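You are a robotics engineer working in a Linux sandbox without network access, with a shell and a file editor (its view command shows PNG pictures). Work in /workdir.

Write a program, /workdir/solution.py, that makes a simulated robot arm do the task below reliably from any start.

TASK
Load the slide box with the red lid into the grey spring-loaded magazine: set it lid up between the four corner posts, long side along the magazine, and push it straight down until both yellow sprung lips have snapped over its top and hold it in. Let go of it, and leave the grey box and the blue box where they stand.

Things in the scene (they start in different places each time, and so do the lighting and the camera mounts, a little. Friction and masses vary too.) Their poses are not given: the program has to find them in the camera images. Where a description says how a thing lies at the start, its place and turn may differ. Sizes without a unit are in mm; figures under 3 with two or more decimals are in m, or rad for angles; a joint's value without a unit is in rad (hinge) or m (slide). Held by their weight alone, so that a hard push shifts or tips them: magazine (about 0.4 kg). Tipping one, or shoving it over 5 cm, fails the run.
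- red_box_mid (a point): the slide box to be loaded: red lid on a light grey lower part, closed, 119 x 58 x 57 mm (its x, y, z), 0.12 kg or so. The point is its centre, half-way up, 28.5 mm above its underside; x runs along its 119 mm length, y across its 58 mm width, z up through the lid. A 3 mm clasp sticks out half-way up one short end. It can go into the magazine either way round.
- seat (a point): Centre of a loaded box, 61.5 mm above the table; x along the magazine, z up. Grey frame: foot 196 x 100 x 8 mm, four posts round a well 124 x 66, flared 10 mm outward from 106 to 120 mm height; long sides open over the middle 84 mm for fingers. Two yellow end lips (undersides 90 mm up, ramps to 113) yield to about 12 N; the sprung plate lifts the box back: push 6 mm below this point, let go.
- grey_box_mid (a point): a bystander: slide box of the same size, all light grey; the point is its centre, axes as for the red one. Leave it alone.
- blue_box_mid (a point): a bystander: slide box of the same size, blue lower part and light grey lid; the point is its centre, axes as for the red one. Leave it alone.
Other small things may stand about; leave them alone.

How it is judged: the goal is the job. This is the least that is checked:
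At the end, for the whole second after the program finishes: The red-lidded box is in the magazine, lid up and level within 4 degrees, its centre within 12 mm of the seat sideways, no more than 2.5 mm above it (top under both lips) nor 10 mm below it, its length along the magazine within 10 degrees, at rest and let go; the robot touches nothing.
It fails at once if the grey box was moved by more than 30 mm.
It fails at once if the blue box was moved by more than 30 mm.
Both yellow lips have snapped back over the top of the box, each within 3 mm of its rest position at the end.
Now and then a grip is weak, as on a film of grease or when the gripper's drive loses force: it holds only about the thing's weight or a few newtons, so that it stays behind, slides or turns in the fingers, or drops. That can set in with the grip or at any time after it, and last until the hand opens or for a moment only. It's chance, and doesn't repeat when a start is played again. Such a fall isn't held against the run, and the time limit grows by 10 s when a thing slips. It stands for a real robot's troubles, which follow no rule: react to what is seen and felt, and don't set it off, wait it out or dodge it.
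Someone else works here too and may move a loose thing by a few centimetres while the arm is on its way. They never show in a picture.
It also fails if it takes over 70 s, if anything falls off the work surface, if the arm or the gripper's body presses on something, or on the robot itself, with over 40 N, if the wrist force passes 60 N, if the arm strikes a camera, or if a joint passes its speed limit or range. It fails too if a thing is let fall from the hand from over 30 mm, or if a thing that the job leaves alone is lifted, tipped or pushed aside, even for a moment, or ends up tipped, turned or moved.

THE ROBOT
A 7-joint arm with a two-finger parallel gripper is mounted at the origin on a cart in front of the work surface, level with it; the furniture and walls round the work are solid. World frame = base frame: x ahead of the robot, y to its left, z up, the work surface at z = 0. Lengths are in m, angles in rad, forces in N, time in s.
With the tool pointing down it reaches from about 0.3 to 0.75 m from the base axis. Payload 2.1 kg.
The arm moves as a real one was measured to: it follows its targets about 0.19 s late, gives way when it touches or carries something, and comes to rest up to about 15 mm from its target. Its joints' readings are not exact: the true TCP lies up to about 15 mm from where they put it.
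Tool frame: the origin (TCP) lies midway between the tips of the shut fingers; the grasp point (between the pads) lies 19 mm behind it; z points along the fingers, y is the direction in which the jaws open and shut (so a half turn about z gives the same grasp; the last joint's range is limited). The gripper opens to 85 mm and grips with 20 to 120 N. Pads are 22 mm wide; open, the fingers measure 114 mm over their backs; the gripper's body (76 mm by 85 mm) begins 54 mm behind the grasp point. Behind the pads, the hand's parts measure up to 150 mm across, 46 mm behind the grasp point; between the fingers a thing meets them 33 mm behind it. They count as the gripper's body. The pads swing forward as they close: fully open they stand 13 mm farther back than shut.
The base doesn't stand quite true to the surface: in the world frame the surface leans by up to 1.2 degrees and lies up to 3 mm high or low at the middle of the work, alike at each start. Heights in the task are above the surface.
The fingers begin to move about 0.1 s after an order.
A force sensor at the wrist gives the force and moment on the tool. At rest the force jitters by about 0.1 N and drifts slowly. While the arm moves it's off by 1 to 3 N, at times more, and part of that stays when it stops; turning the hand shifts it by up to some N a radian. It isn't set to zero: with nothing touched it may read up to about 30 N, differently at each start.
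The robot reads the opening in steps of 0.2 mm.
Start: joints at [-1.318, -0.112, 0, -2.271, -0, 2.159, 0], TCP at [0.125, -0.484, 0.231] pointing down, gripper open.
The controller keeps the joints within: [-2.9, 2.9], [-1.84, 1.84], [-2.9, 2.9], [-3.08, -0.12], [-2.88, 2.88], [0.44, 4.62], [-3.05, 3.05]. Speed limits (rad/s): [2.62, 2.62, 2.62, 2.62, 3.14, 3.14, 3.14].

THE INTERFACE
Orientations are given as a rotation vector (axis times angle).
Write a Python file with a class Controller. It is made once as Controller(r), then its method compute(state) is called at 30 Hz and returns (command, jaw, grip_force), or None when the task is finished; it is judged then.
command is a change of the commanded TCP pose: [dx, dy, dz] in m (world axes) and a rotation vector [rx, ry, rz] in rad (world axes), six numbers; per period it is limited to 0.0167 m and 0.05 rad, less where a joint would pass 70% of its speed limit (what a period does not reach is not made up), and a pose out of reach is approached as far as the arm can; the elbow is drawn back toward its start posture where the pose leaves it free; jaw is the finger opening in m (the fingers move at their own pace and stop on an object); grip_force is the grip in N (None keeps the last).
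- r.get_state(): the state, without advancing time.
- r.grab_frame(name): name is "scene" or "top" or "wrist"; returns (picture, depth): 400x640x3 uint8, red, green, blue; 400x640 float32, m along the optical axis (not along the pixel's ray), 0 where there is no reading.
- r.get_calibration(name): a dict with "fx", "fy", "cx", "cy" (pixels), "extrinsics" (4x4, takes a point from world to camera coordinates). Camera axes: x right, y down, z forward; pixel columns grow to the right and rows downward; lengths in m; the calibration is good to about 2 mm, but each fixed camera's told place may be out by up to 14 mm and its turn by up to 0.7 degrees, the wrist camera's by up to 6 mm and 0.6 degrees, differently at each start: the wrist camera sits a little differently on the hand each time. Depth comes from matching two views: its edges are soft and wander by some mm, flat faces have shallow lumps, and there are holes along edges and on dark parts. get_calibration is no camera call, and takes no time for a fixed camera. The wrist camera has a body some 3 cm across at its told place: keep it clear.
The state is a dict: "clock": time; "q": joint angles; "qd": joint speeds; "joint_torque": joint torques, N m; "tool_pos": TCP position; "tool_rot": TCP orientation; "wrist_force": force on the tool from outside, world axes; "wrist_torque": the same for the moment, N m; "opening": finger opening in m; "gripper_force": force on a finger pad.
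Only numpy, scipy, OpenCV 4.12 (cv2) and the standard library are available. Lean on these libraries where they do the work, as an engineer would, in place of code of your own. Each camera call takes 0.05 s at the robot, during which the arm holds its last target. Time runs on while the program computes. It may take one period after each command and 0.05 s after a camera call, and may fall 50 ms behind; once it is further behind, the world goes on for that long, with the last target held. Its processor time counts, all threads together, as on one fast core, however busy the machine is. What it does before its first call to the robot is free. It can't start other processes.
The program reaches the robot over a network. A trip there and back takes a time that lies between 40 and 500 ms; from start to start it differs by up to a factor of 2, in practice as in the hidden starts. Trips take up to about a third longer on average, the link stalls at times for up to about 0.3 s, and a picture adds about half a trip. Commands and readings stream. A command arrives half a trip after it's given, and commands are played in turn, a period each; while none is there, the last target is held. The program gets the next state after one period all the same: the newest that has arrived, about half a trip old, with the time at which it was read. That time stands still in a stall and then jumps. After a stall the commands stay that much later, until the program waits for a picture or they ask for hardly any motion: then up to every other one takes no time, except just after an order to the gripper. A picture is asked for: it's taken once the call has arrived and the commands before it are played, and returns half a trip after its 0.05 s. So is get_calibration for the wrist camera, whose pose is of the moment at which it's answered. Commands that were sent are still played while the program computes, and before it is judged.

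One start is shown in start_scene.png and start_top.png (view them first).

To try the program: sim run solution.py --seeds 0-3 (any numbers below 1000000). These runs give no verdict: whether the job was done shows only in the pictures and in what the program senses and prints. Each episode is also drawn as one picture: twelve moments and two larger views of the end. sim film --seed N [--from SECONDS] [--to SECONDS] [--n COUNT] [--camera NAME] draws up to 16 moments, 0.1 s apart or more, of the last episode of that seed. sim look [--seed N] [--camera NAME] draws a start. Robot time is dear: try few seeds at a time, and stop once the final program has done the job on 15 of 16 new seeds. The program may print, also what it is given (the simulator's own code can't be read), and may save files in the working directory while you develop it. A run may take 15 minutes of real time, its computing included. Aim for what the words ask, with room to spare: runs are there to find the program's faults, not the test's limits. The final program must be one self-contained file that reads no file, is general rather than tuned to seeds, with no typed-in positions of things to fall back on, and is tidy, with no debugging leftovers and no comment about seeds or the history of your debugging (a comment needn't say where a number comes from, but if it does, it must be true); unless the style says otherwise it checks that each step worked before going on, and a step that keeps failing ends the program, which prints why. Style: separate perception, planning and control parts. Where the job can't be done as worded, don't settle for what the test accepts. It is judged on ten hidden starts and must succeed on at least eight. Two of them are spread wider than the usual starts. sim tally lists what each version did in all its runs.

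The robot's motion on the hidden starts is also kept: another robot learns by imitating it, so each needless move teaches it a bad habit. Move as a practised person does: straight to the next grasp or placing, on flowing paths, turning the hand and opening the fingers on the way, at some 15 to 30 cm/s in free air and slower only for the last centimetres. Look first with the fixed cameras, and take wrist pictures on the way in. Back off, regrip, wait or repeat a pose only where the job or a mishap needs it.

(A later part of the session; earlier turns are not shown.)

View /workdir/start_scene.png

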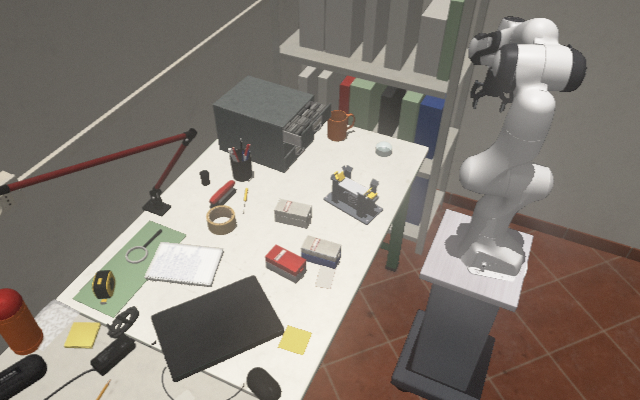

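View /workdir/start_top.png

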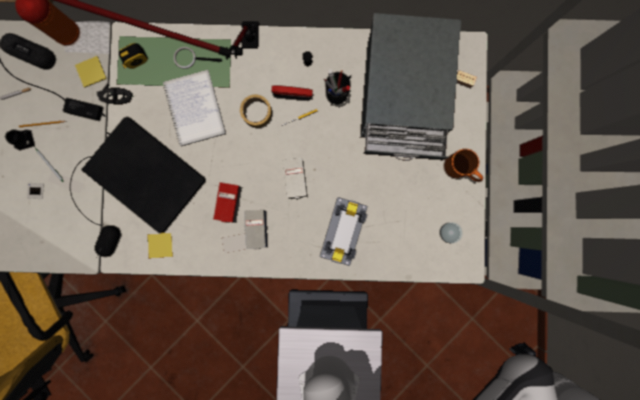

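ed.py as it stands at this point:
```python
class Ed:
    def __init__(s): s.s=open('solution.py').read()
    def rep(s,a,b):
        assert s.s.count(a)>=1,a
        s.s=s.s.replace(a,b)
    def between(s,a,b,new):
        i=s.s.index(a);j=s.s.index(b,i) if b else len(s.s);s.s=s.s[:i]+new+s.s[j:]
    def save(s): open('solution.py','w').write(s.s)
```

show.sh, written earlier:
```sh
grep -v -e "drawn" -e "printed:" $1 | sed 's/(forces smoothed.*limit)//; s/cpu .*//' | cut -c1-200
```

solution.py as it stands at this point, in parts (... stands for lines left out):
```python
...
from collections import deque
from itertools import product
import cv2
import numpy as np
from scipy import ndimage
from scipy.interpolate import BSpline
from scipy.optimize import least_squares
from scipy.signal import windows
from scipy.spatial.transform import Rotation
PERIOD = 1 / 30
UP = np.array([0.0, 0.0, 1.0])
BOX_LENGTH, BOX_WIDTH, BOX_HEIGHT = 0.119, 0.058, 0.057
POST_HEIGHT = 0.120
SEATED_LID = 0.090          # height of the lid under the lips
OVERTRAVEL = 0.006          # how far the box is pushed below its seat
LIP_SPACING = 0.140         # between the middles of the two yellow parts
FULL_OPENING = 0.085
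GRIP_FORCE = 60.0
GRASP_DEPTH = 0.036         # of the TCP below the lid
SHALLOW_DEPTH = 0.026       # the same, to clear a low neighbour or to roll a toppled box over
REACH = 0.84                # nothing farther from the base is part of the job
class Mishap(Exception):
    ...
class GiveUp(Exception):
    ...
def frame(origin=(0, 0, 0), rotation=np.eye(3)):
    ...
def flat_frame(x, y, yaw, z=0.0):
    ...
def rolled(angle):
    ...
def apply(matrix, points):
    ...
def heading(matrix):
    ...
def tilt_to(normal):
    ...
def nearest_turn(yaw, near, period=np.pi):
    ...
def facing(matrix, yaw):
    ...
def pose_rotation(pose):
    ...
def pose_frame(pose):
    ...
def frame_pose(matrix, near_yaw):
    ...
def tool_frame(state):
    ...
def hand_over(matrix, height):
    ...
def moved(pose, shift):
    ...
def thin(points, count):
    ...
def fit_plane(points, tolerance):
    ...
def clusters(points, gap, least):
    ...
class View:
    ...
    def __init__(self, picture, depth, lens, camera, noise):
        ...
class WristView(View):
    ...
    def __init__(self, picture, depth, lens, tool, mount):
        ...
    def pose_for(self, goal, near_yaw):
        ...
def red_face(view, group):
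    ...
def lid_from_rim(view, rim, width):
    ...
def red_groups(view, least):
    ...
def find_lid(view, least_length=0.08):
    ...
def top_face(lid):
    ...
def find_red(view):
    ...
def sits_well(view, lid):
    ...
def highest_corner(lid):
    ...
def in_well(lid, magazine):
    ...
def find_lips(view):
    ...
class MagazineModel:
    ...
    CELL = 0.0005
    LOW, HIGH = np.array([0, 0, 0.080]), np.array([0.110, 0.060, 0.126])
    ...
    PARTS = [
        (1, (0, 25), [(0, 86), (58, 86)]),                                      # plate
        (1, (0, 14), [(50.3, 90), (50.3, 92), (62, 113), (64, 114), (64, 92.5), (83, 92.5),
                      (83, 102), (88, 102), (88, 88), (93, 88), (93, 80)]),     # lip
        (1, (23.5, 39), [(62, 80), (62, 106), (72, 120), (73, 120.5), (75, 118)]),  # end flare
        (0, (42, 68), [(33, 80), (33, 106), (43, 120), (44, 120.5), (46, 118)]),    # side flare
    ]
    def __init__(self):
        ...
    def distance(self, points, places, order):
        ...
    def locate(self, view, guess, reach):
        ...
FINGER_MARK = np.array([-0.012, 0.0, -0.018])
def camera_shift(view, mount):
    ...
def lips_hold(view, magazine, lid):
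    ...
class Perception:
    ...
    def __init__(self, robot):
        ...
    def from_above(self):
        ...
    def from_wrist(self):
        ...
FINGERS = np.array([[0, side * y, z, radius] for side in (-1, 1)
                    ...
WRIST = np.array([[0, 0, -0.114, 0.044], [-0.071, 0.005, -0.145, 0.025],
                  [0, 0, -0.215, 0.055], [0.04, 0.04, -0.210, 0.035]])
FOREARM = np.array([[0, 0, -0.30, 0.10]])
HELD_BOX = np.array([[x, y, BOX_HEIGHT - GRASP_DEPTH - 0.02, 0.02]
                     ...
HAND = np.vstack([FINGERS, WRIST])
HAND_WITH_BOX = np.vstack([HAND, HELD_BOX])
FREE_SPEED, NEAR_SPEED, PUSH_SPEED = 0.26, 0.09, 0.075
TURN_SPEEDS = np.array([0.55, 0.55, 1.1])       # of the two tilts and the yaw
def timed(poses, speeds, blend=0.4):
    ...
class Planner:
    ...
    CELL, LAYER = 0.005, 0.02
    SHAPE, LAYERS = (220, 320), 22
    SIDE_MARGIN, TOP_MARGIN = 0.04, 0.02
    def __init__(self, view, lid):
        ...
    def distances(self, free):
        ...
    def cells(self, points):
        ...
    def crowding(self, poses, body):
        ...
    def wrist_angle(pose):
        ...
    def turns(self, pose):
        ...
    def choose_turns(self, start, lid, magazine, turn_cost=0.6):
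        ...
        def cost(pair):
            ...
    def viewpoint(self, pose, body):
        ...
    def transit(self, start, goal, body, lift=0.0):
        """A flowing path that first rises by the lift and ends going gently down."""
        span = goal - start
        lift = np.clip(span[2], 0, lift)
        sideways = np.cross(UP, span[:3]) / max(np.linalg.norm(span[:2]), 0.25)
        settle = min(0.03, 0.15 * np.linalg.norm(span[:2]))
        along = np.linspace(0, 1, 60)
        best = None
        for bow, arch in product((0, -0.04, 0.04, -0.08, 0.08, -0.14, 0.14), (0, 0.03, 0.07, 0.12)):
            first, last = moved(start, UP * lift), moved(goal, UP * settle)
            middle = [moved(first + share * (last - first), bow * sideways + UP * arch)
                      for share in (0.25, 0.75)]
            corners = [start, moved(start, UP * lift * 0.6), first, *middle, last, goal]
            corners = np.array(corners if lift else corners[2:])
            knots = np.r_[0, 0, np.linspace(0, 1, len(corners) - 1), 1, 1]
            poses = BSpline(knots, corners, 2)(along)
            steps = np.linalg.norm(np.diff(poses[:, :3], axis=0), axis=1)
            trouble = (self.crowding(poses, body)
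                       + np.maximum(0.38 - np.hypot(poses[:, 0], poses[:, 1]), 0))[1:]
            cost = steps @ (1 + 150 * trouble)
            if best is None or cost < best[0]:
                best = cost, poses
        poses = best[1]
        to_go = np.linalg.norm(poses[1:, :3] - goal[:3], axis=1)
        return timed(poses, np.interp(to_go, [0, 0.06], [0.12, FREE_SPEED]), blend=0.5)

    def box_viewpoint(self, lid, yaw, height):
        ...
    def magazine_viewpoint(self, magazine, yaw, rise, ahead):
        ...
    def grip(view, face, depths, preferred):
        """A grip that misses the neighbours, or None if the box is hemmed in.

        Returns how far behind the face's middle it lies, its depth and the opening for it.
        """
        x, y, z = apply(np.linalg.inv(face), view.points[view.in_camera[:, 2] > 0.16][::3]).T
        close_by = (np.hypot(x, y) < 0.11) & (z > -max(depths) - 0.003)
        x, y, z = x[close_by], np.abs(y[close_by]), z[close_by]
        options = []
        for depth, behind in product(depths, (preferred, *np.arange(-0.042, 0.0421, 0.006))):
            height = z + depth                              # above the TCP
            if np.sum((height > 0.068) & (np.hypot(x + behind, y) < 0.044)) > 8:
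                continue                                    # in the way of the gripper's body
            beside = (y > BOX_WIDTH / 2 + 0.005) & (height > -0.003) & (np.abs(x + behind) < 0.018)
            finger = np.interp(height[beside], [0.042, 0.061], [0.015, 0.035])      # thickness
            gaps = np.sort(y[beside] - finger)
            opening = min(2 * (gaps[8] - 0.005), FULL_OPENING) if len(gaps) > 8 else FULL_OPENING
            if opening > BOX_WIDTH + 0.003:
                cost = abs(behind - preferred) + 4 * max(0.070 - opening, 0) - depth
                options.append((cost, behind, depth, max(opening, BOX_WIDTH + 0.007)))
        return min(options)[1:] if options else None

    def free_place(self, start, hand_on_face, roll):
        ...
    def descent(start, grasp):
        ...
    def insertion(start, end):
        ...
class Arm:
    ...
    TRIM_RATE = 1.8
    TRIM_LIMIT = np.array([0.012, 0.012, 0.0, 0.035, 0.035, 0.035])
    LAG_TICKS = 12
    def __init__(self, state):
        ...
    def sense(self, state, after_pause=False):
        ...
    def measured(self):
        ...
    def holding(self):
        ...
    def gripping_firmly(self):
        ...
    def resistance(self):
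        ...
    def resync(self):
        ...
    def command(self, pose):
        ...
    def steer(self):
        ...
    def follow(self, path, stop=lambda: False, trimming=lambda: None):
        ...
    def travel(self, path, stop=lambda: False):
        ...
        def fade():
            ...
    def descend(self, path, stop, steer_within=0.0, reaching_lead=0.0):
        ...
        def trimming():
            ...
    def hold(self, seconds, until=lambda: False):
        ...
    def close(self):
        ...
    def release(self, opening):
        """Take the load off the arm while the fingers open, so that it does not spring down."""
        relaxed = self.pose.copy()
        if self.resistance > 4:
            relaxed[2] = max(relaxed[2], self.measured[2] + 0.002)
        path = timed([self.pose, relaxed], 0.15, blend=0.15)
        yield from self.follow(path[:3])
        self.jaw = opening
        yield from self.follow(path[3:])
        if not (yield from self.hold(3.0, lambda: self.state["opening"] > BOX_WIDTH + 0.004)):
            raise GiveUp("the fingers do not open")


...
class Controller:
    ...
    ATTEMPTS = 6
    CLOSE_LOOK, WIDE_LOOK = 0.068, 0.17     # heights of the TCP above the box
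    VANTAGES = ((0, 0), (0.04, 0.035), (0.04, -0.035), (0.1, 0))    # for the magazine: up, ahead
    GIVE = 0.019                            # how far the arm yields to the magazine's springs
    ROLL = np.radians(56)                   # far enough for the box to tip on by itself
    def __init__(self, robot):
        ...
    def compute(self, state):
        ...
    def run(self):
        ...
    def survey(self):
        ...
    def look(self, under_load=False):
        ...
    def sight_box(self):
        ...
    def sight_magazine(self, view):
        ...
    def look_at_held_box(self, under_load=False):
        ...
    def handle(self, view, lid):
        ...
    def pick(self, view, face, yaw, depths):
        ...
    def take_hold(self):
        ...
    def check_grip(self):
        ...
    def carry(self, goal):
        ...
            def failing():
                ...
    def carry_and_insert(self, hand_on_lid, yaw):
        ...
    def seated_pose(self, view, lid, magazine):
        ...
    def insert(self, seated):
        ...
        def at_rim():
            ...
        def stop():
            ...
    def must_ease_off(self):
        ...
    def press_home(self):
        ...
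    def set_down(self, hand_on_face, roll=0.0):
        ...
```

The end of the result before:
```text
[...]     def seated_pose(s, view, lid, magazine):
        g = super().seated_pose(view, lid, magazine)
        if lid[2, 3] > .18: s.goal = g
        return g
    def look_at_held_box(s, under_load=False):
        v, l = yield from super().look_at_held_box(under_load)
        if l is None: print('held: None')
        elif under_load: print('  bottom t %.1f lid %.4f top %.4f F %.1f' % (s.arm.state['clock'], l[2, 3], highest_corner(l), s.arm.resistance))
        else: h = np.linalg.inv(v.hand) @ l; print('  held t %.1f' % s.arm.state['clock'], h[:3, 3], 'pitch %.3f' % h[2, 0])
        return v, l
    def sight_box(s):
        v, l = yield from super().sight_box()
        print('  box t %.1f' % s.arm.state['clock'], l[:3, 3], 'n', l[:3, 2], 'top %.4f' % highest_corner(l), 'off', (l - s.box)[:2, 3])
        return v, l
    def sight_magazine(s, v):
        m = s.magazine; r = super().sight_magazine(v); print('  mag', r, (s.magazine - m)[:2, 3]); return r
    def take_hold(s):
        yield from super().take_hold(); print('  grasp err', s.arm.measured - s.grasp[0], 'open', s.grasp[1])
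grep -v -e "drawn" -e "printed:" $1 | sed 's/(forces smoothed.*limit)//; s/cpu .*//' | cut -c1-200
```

```bash
cd /workdir && cp solution.py backup_pre_final.py && python3 - <<'E'
from ed import Ed
e=Ed()
e.between("            gaps = np.sort(y[beside] - finger)","        return min(options)[1:] if options else None","""            gaps = np.sort(y[beside] - finger) - BOX_WIDTH / 2
            slack = gaps[8] if len(gaps) > 8 else FULL_OPENING
            if slack > 0.004:
                clearance = min(0.005, slack / 2)           # between finger and neighbour
                opening = min(BOX_WIDTH + 2 * (slack - clearance), FULL_OPENING)
                cost = abs(behind - preferred) + 8 * (0.005 - clearance) - depth
                options.append((cost, behind, depth, opening))
""")
e.rep("""        self.jaw = opening
        yield from self.follow(path[3:])""","""        self.jaw = max(opening, BOX_WIDTH + 0.007)
        yield from self.follow(path[3:])""")
e.rep("""        lift = np.clip(span[2], 0, lift)
""","""        hemmed_in = self.crowding(start, body)[0] > 0.02
        lift = min(lift, max(span[2], np.linalg.norm(span[:2]) if hemmed_in else 0))
""")
e.save()
E
sed -n 788,815p solution.py; python3 off4.py; sim tally | tail -20
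```

```text
                    return
            raise GiveUp(f"the box is not seated after {self.ATTEMPTS} attempts")
        except GiveUp as reason:
            print(f"Stopped: {reason}.")

    # Looking

    def survey(self):
        for _ in range(3):
            view = self.eyes.from_above()
            self.box, self.magazine = find_lid(view), find_lips(view)
            if self.box is not None and self.magazine is not None:
                self.planner = Planner(view, self.box)
                yaw, _ = self.planner.choose_turns(self.arm.pose, self.box, self.magazine)
                self.viewpoint = self.planner.box_viewpoint(self.box, yaw, self.CLOSE_LOOK)
                return
        raise GiveUp("the top camera does not show both the red box and the magazine")

    def look(self, under_load=False):
        yield from self.arm.hold(0.1 if under_load else 0.23)
        view = self.eyes.from_wrist()
        self.arm.sense(self.robot.get_state(), after_pause=True)
        if not under_load:
            self.arm.resync()
        return view

    def sight_box(self):
        """Go and look at the box, from farther off if it is not where it was expected."""
data/r_1921.pkl (0.003, 0.036, np.float64(0.06406907717208109))
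[0.003 0.036 0.085 0.095] 55
carry clearance [0.026 0.028]
versions 1-13: 70 runs
version 14, dev_mag+.py: 1 runs, on seeds 44; peak wrist force 13 N, highest fall 1 mm, largest shift of a thing to be left alone 0 mm
version 15, dev_mag-.py: 1 runs, on seeds 45; peak wrist force 12 N, highest fall 1 mm, largest shift of a thing to be left alone 0 mm
version 16, dev_rim.py: 1 runs, on seeds 46; peak wrist force 29 N, highest fall 1 mm, largest shift of a thing to be left alone 0 mm
version 17, dev_short.py: 1 runs, on seeds 47; peak wrist force 13 N, highest fall 0 mm, largest shift of a thing to be left alone 0 mm
version 18, dev_weak.py: 1 runs, on seeds 48; peak wrist force 12 N, highest fall 0 mm, largest shift of a thing to be left alone 0 mm
version 19, dev_slide.py: 1 runs, on seeds 49; peak wrist force 8 N, highest fall 0 mm, largest shift of a thing to be left alone 0 mm
version 20, dev_fall.py: 1 runs, on seeds 50; peak wrist force 12 N, highest fall 32 mm, largest shift of a thing to be left alone 0 mm
version 21, dev_slide.py: 2 runs, on seeds 49,51; peak wrist force 9 N, highest fall 0 mm, largest shift of a thing to be left alone 0 mm
version 22, dev_fall.py: 1 runs, on seeds 50; peak wrist force 15 N, highest fall 22 mm, largest shift of a thing to be left alone 0 mm
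version 23, dev_side.py: 1 runs, on seeds 52; peak wrist force 30 N, highest fall 1 mm, largest shift of a thing to be left alone 0 mm
version 24, dev_slide.py: 2 runs, on seeds 49,51; peak wrist force 11 N, highest fall 1 mm, largest shift of a thing to be left alone 0 mm
version 25, dev_slide.py: 2 runs, on seeds 53-54; peak wrist force 14 N, highest fall 0 mm, largest shift of a thing to be left alone 0 mm
The program as it stands hasn't run.
```

```bash
cd /workdir && cat solution.py wrap.py > dev.py && sim run dev.py --seeds 20 > o1.txt 2>&1; sh show.sh o1.txt; cat inj_drop.py; sim tally | tail -3
```

```text
seed 20: ran (17.84 s, 0.28 s of it while the program computed)
  peaks : {'wrist_N': 11.51, 'joint_speed': 0.4}; upsets: ['red_box was moved 26 mm at 3.9 s']
      box t 5.3 [0.5384 0.2491 0.057 ] n [0.0001 0.0004 1.    ] top 0.0570 off [-0.0053  0.0237]
      grasp err [ 0.0015 -0.0011 -0.0004 -0.002   0.0093  0.0025] open 0.06397347463617552
      held t 10.4 [-0.0018 -0.     -0.0373] pitch 0.005
      mag True [ 0.0151 -0.0099]
      bottom t 13.9 lid 0.0829 top 0.0835 F 12.5
      box t 16.3 [ 0.5313 -0.1052  0.0896] n [-0.0005  0.0008  1.    ] top 0.0897 off [0.0031 0.0016]
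      mag True [-0.0005  0.0018]
    Done: the box is seated and both lips are over its lid.
    data/r_3349.pkl 
1 run

# ---- fault injection: the fingers slacken once, at a random moment of the carry
_C1 = Controller
class Controller(_C1):
    held = 0
    def compute(s, st):
        c = super().compute(st)
        if s.held == 0: s.when = int(np.random.default_rng(int(abs(st['wrist_force'][0])*1e6)).uniform(LO, HI)*30)
        if c is not None and (s.held or st['gripper_force'] > 30):
            s.held += 1
            if s.held == s.when: print('INJECT drop at', st['clock'], s.arm.pose)
            if s.when <= s.held < s.when + 6 and c[1] < .05: c = (c[0], 0.061, c[2])
        return c
version 25, dev_slide.py: 2 runs, on seeds 53-54; peak wrist force 14 N, highest fall 0 mm, largest shift of a thing to be left alone 0 mm
version 26, dev.py: 1 runs, on seeds 20; peak wrist force 12 N, highest fall 0 mm, largest shift of a thing to be left alone 0 mm
The program as it stands hasn't run.
```

```bash
cd /workdir && awk 'length>100' solution.py | wc -l; python3 -m pyflakes solution.py 2>&1 | head; sim run solution.py --seeds 100-103 2>&1 | tee f1.txt
```

```text
0
seed 100: ran (17.97 s, 0.21 s of it while the program computed)
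  peaks (forces smoothed over 0.04 s; joint_speed as a share of its limit): {'wrist_N': 11.57, 'joint_speed': 0.24}
  printed:
    Done: the box is seated and both lips are over its lid.
seed 101: ran (15.94 s, 0.22 s of it while the program computed)
  peaks (forces smoothed over 0.04 s; joint_speed as a share of its limit): {'wrist_N': 10.88, 'joint_speed': 0.24}
  printed:
    Done: the box is seated and both lips are over its lid.
seed 102: ran (17.97 s, 0.28 s of it while the program computed)
  peaks (forces smoothed over 0.04 s; joint_speed as a share of its limit): {'wrist_N': 10.97, 'joint_speed': 0.22}; upsets: ['red_box was moved 26 mm at 4.0 s']
  printed:
    Done: the box is seated and both lips are over its lid.
seed 103: ran (18.13 s, 0.23 s of it while the program computed)
  peaks (forces smoothed over 0.04 s; joint_speed as a share of its limit): {'wrist_N': 12.29, 'joint_speed': 0.24}; upsets: ['red_box was moved 18 mm at 3.7 s']
  printed:
    Done: the box is seated and both lips are over its lid.
seed 100 drawn, picture: /workdir/pics/film_90_100.png
seed 101 drawn, picture: /workdir/pics/film_90_101.png
seed 102 drawn, picture: /workdir/pics/film_90_102.png
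seed 103 drawn, picture: /workdir/pics/film_90_103.png
4 run
```

View /workdir/pics/film_90_100.png

View /workdir/pics/film_90_103.png

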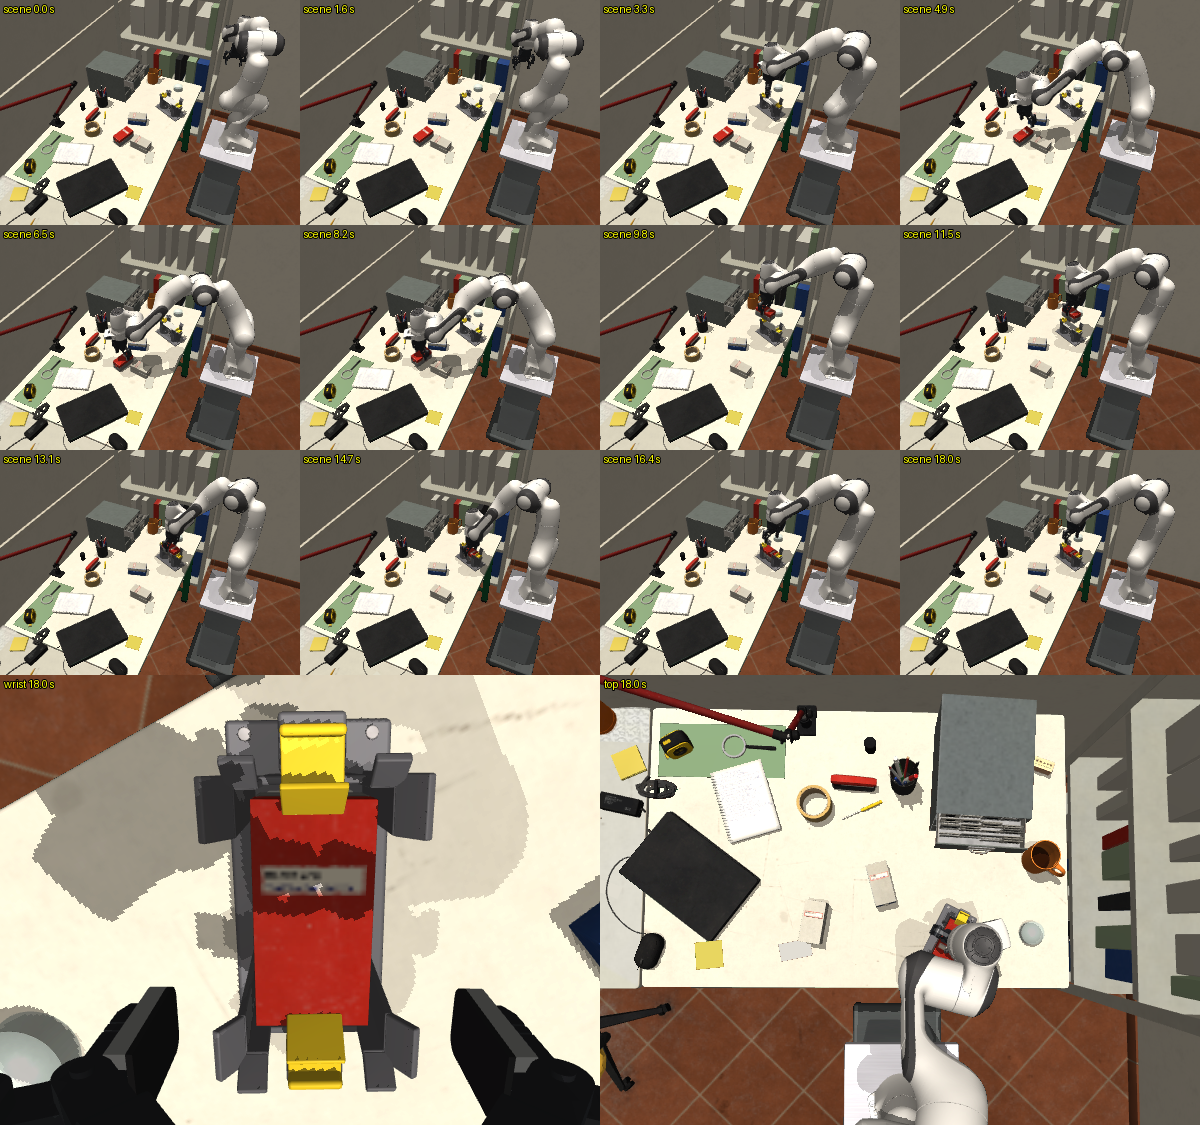

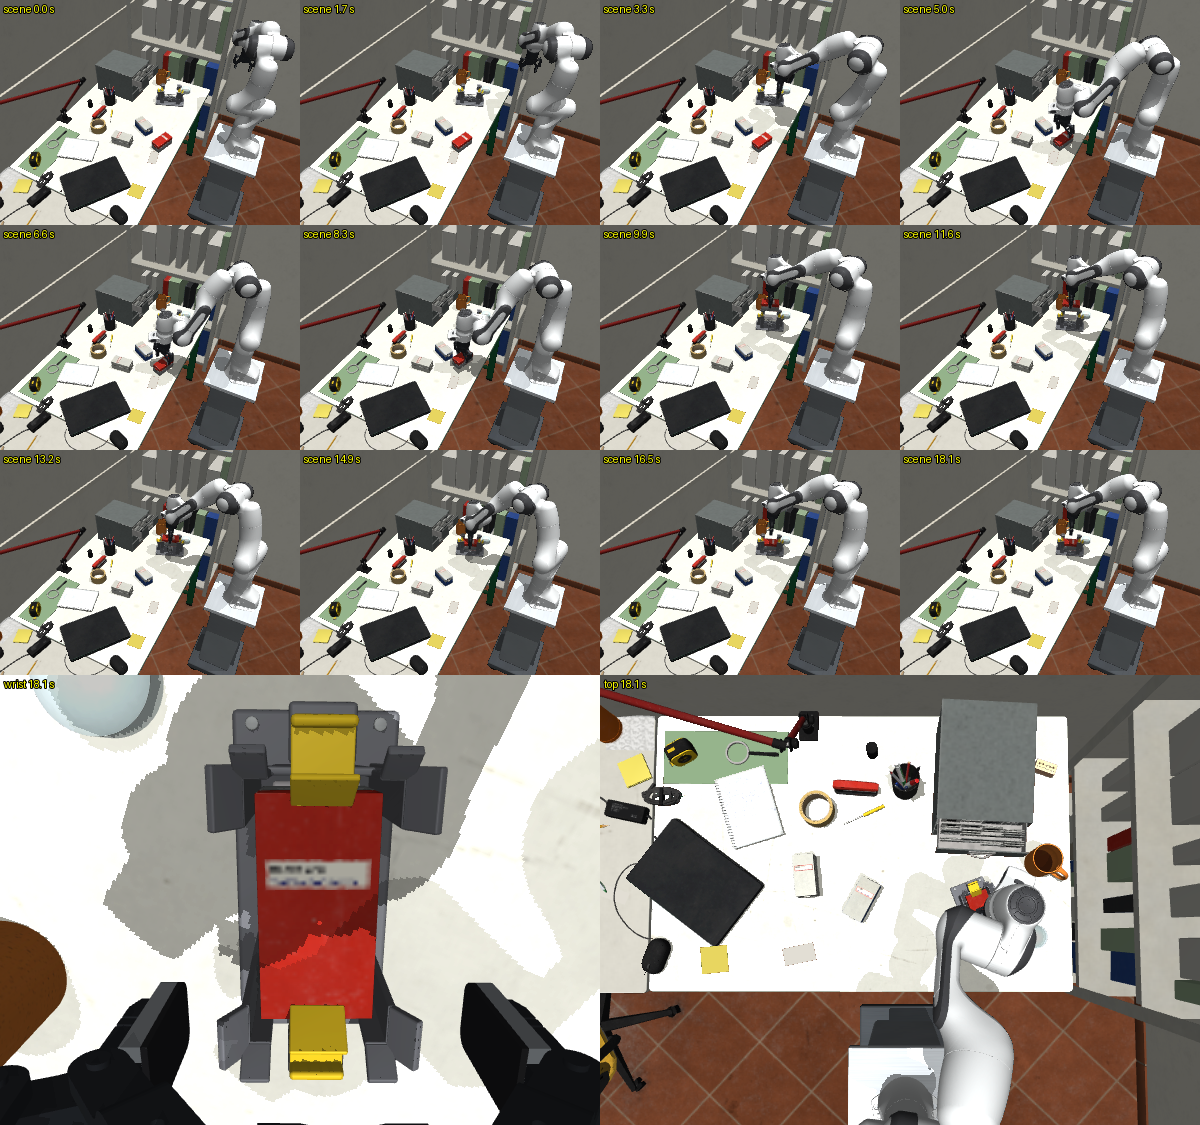

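```bash
cd /workdir && sim run solution.py --seeds 104-109 > f2.txt 2>&1; sh show.sh f2.txt
```

```text
seed 104: ran (18.57 s, 0.18 s of it while the program computed)
  peaks : {'wrist_N': 11.28, 'joint_speed': 0.2}
    Done: the box is seated and both lips are over its lid.
seed 105: ran (17.77 s, 0.18 s of it while the program computed)
  peaks : {'wrist_N': 11.84, 'joint_speed': 0.29}; upsets: ['red_box was moved 29 mm at 3.9 s']
    Done: the box is seated and both lips are over its lid.
seed 106: ran (19.02 s, 0.21 s of it while the program computed)
  peaks : {'wrist_N': 11.13, 'joint_speed': 0.2}
    Done: the box is seated and both lips are over its lid.
seed 107: ran (17.92 s, 0.21 s of it while the program computed)
  peaks : {'wrist_N': 10.94, 'joint_speed': 0.25}
    Done: the box is seated and both lips are over its lid.
seed 108: ran (16.62 s, 0.17 s of it while the program computed)
  peaks : {'wrist_N': 12.61, 'joint_speed': 0.26}; upsets: ['red_box was moved 27 mm at 3.3 s']
    Done: the box is seated and both lips are over its lid.
seed 109: ran (19.11 s, 0.2 s of it while the program computed)
  peaks : {'wrist_N': 12.38, 'joint_speed': 0.25}
    Done: the box is seated and both lips are over its lid.
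6 run
```

```bash
cd /workdir && sim run solution.py --seeds 110-115 > f3.txt 2>&1; sh show.sh f3.txt; sim tally | tail -3; ls pics | grep -E "_1(0|1)[0-9].png"
```

```text
seed 110: ran (17.83 s, 0.19 s of it while the program computed)
  peaks : {'wrist_N': 10.97, 'joint_speed': 0.22}
    Done: the box is seated and both lips are over its lid.
seed 111: ran (17.97 s, 0.2 s of it while the program computed)
  peaks : {'wrist_N': 10.68, 'joint_speed': 0.23}
    Done: the box is seated and both lips are over its lid.
seed 112: ran (17.92 s, 0.21 s of it while the program computed)
  peaks : {'wrist_N': 11.28, 'joint_speed': 0.24}
    Done: the box is seated and both lips are over its lid.
seed 113: ran (17.75 s, 0.23 s of it while the program computed)
  peaks : {'wrist_N': 10.98, 'joint_speed': 0.21}
    Done: the box is seated and both lips are over its lid.
seed 114: ran (17.43 s, 0.18 s of it while the program computed)
  peaks : {'wrist_N': 10.53, 'joint_speed': 0.19}
    Done: the box is seated and both lips are over its lid.
seed 115: ran (18.54 s, 0.2 s of it while the program computed)
  peaks : {'wrist_N': 10.68, 'joint_speed': 0.19}
    Done: the box is seated and both lips are over its lid.
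6 run
version 25, dev_slide.py: 2 runs, on seeds 53-54; peak wrist force 14 N, highest fall 0 mm, largest shift of a thing to be left alone 0 mm
version 26, dev.py: 1 runs, on seeds 20; peak wrist force 12 N, highest fall 0 mm, largest shift of a thing to be left alone 0 mm
version 27, solution.py as it stands: 16 runs, on seeds 100-115; peak wrist force 13 N, highest fall 1 mm, largest shift of a thing to be left alone 0 mm
film_102_110.png
film_102_111.png
film_102_112.png
film_102_113.png
film_102_114.png
film_102_115.png
film_90_100.png
film_90_101.png
film_90_102.png
film_90_103.png
film_96_104.png
film_96_105.png
film_96_106.png
film_96_107.png
film_96_108.png
film_96_109.png
```

```bash
cd /workdir && python3 - <<'E'
import cv2,glob,numpy as np
T=[]
for s in range(100,116):
    im=cv2.imread(glob.glob(f'pics/film_*_{s}.png')[0])[675:,100:520].copy()
    im=cv2.resize(im,(350,375),interpolation=cv2.INTER_AREA);cv2.putText(im,str(s),(4,22),0,.8,(255,0,0),2);T.append(im)
cv2.imwrite('pics/ends.png',np.vstack([np.hstack(T[i:i+4]) for i in range(0,16,4)]))
E
grep -h upsets f1.txt f2.txt f3.txt | sed 's/.*upsets//'; grep -n -i -e seed -e debug -e "open(" -e pickle solution.py; grep -n "print(" solution.py; wc -l solution.py; sim tally | head -3
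```

View /workdir/pics/ends.png

```text
: ['red_box was moved 26 mm at 4.0 s']
: ['red_box was moved 18 mm at 3.7 s']
: ['red_box was moved 29 mm at 3.9 s']
: ['red_box was moved 27 mm at 3.3 s']
783:                    print(f"Trying again: {reason}.")
787:                    print("Done: the box is seated and both lips are over its lid.")
791:            print(f"Stopped: {reason}.")
924:            print("The grip is weak: taking it anew.")
946:                print("The box caught on the magazine's rim: lining it up again.")
1006 solution.py
versions 1-15: 72 runs
version 16, dev_rim.py: 1 runs, on seeds 46; peak wrist force 29 N, highest fall 1 mm, largest shift of a thing to be left alone 0 mm
version 17, dev_short.py: 1 runs, on seeds 47; peak wrist force 13 N, highest fall 0 mm, largest shift of a thing to be left alone 0 mm
```

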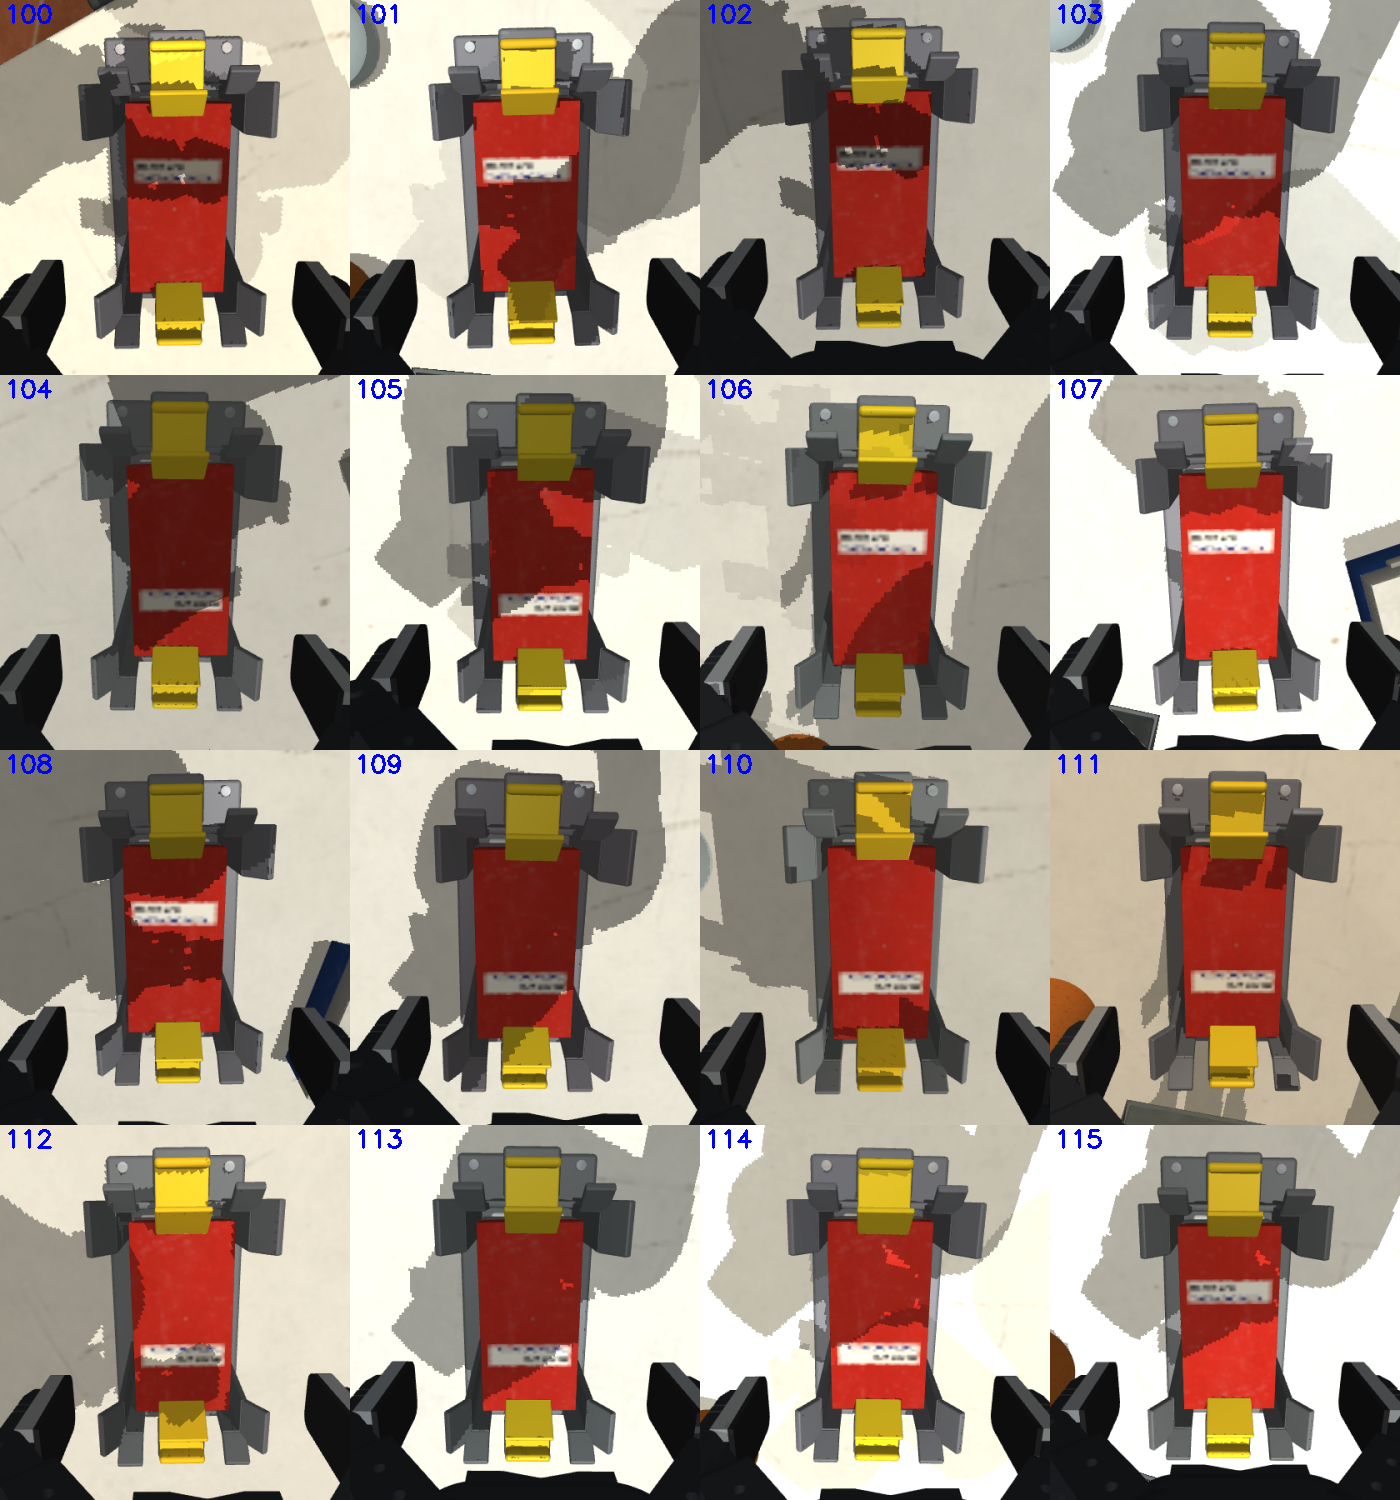

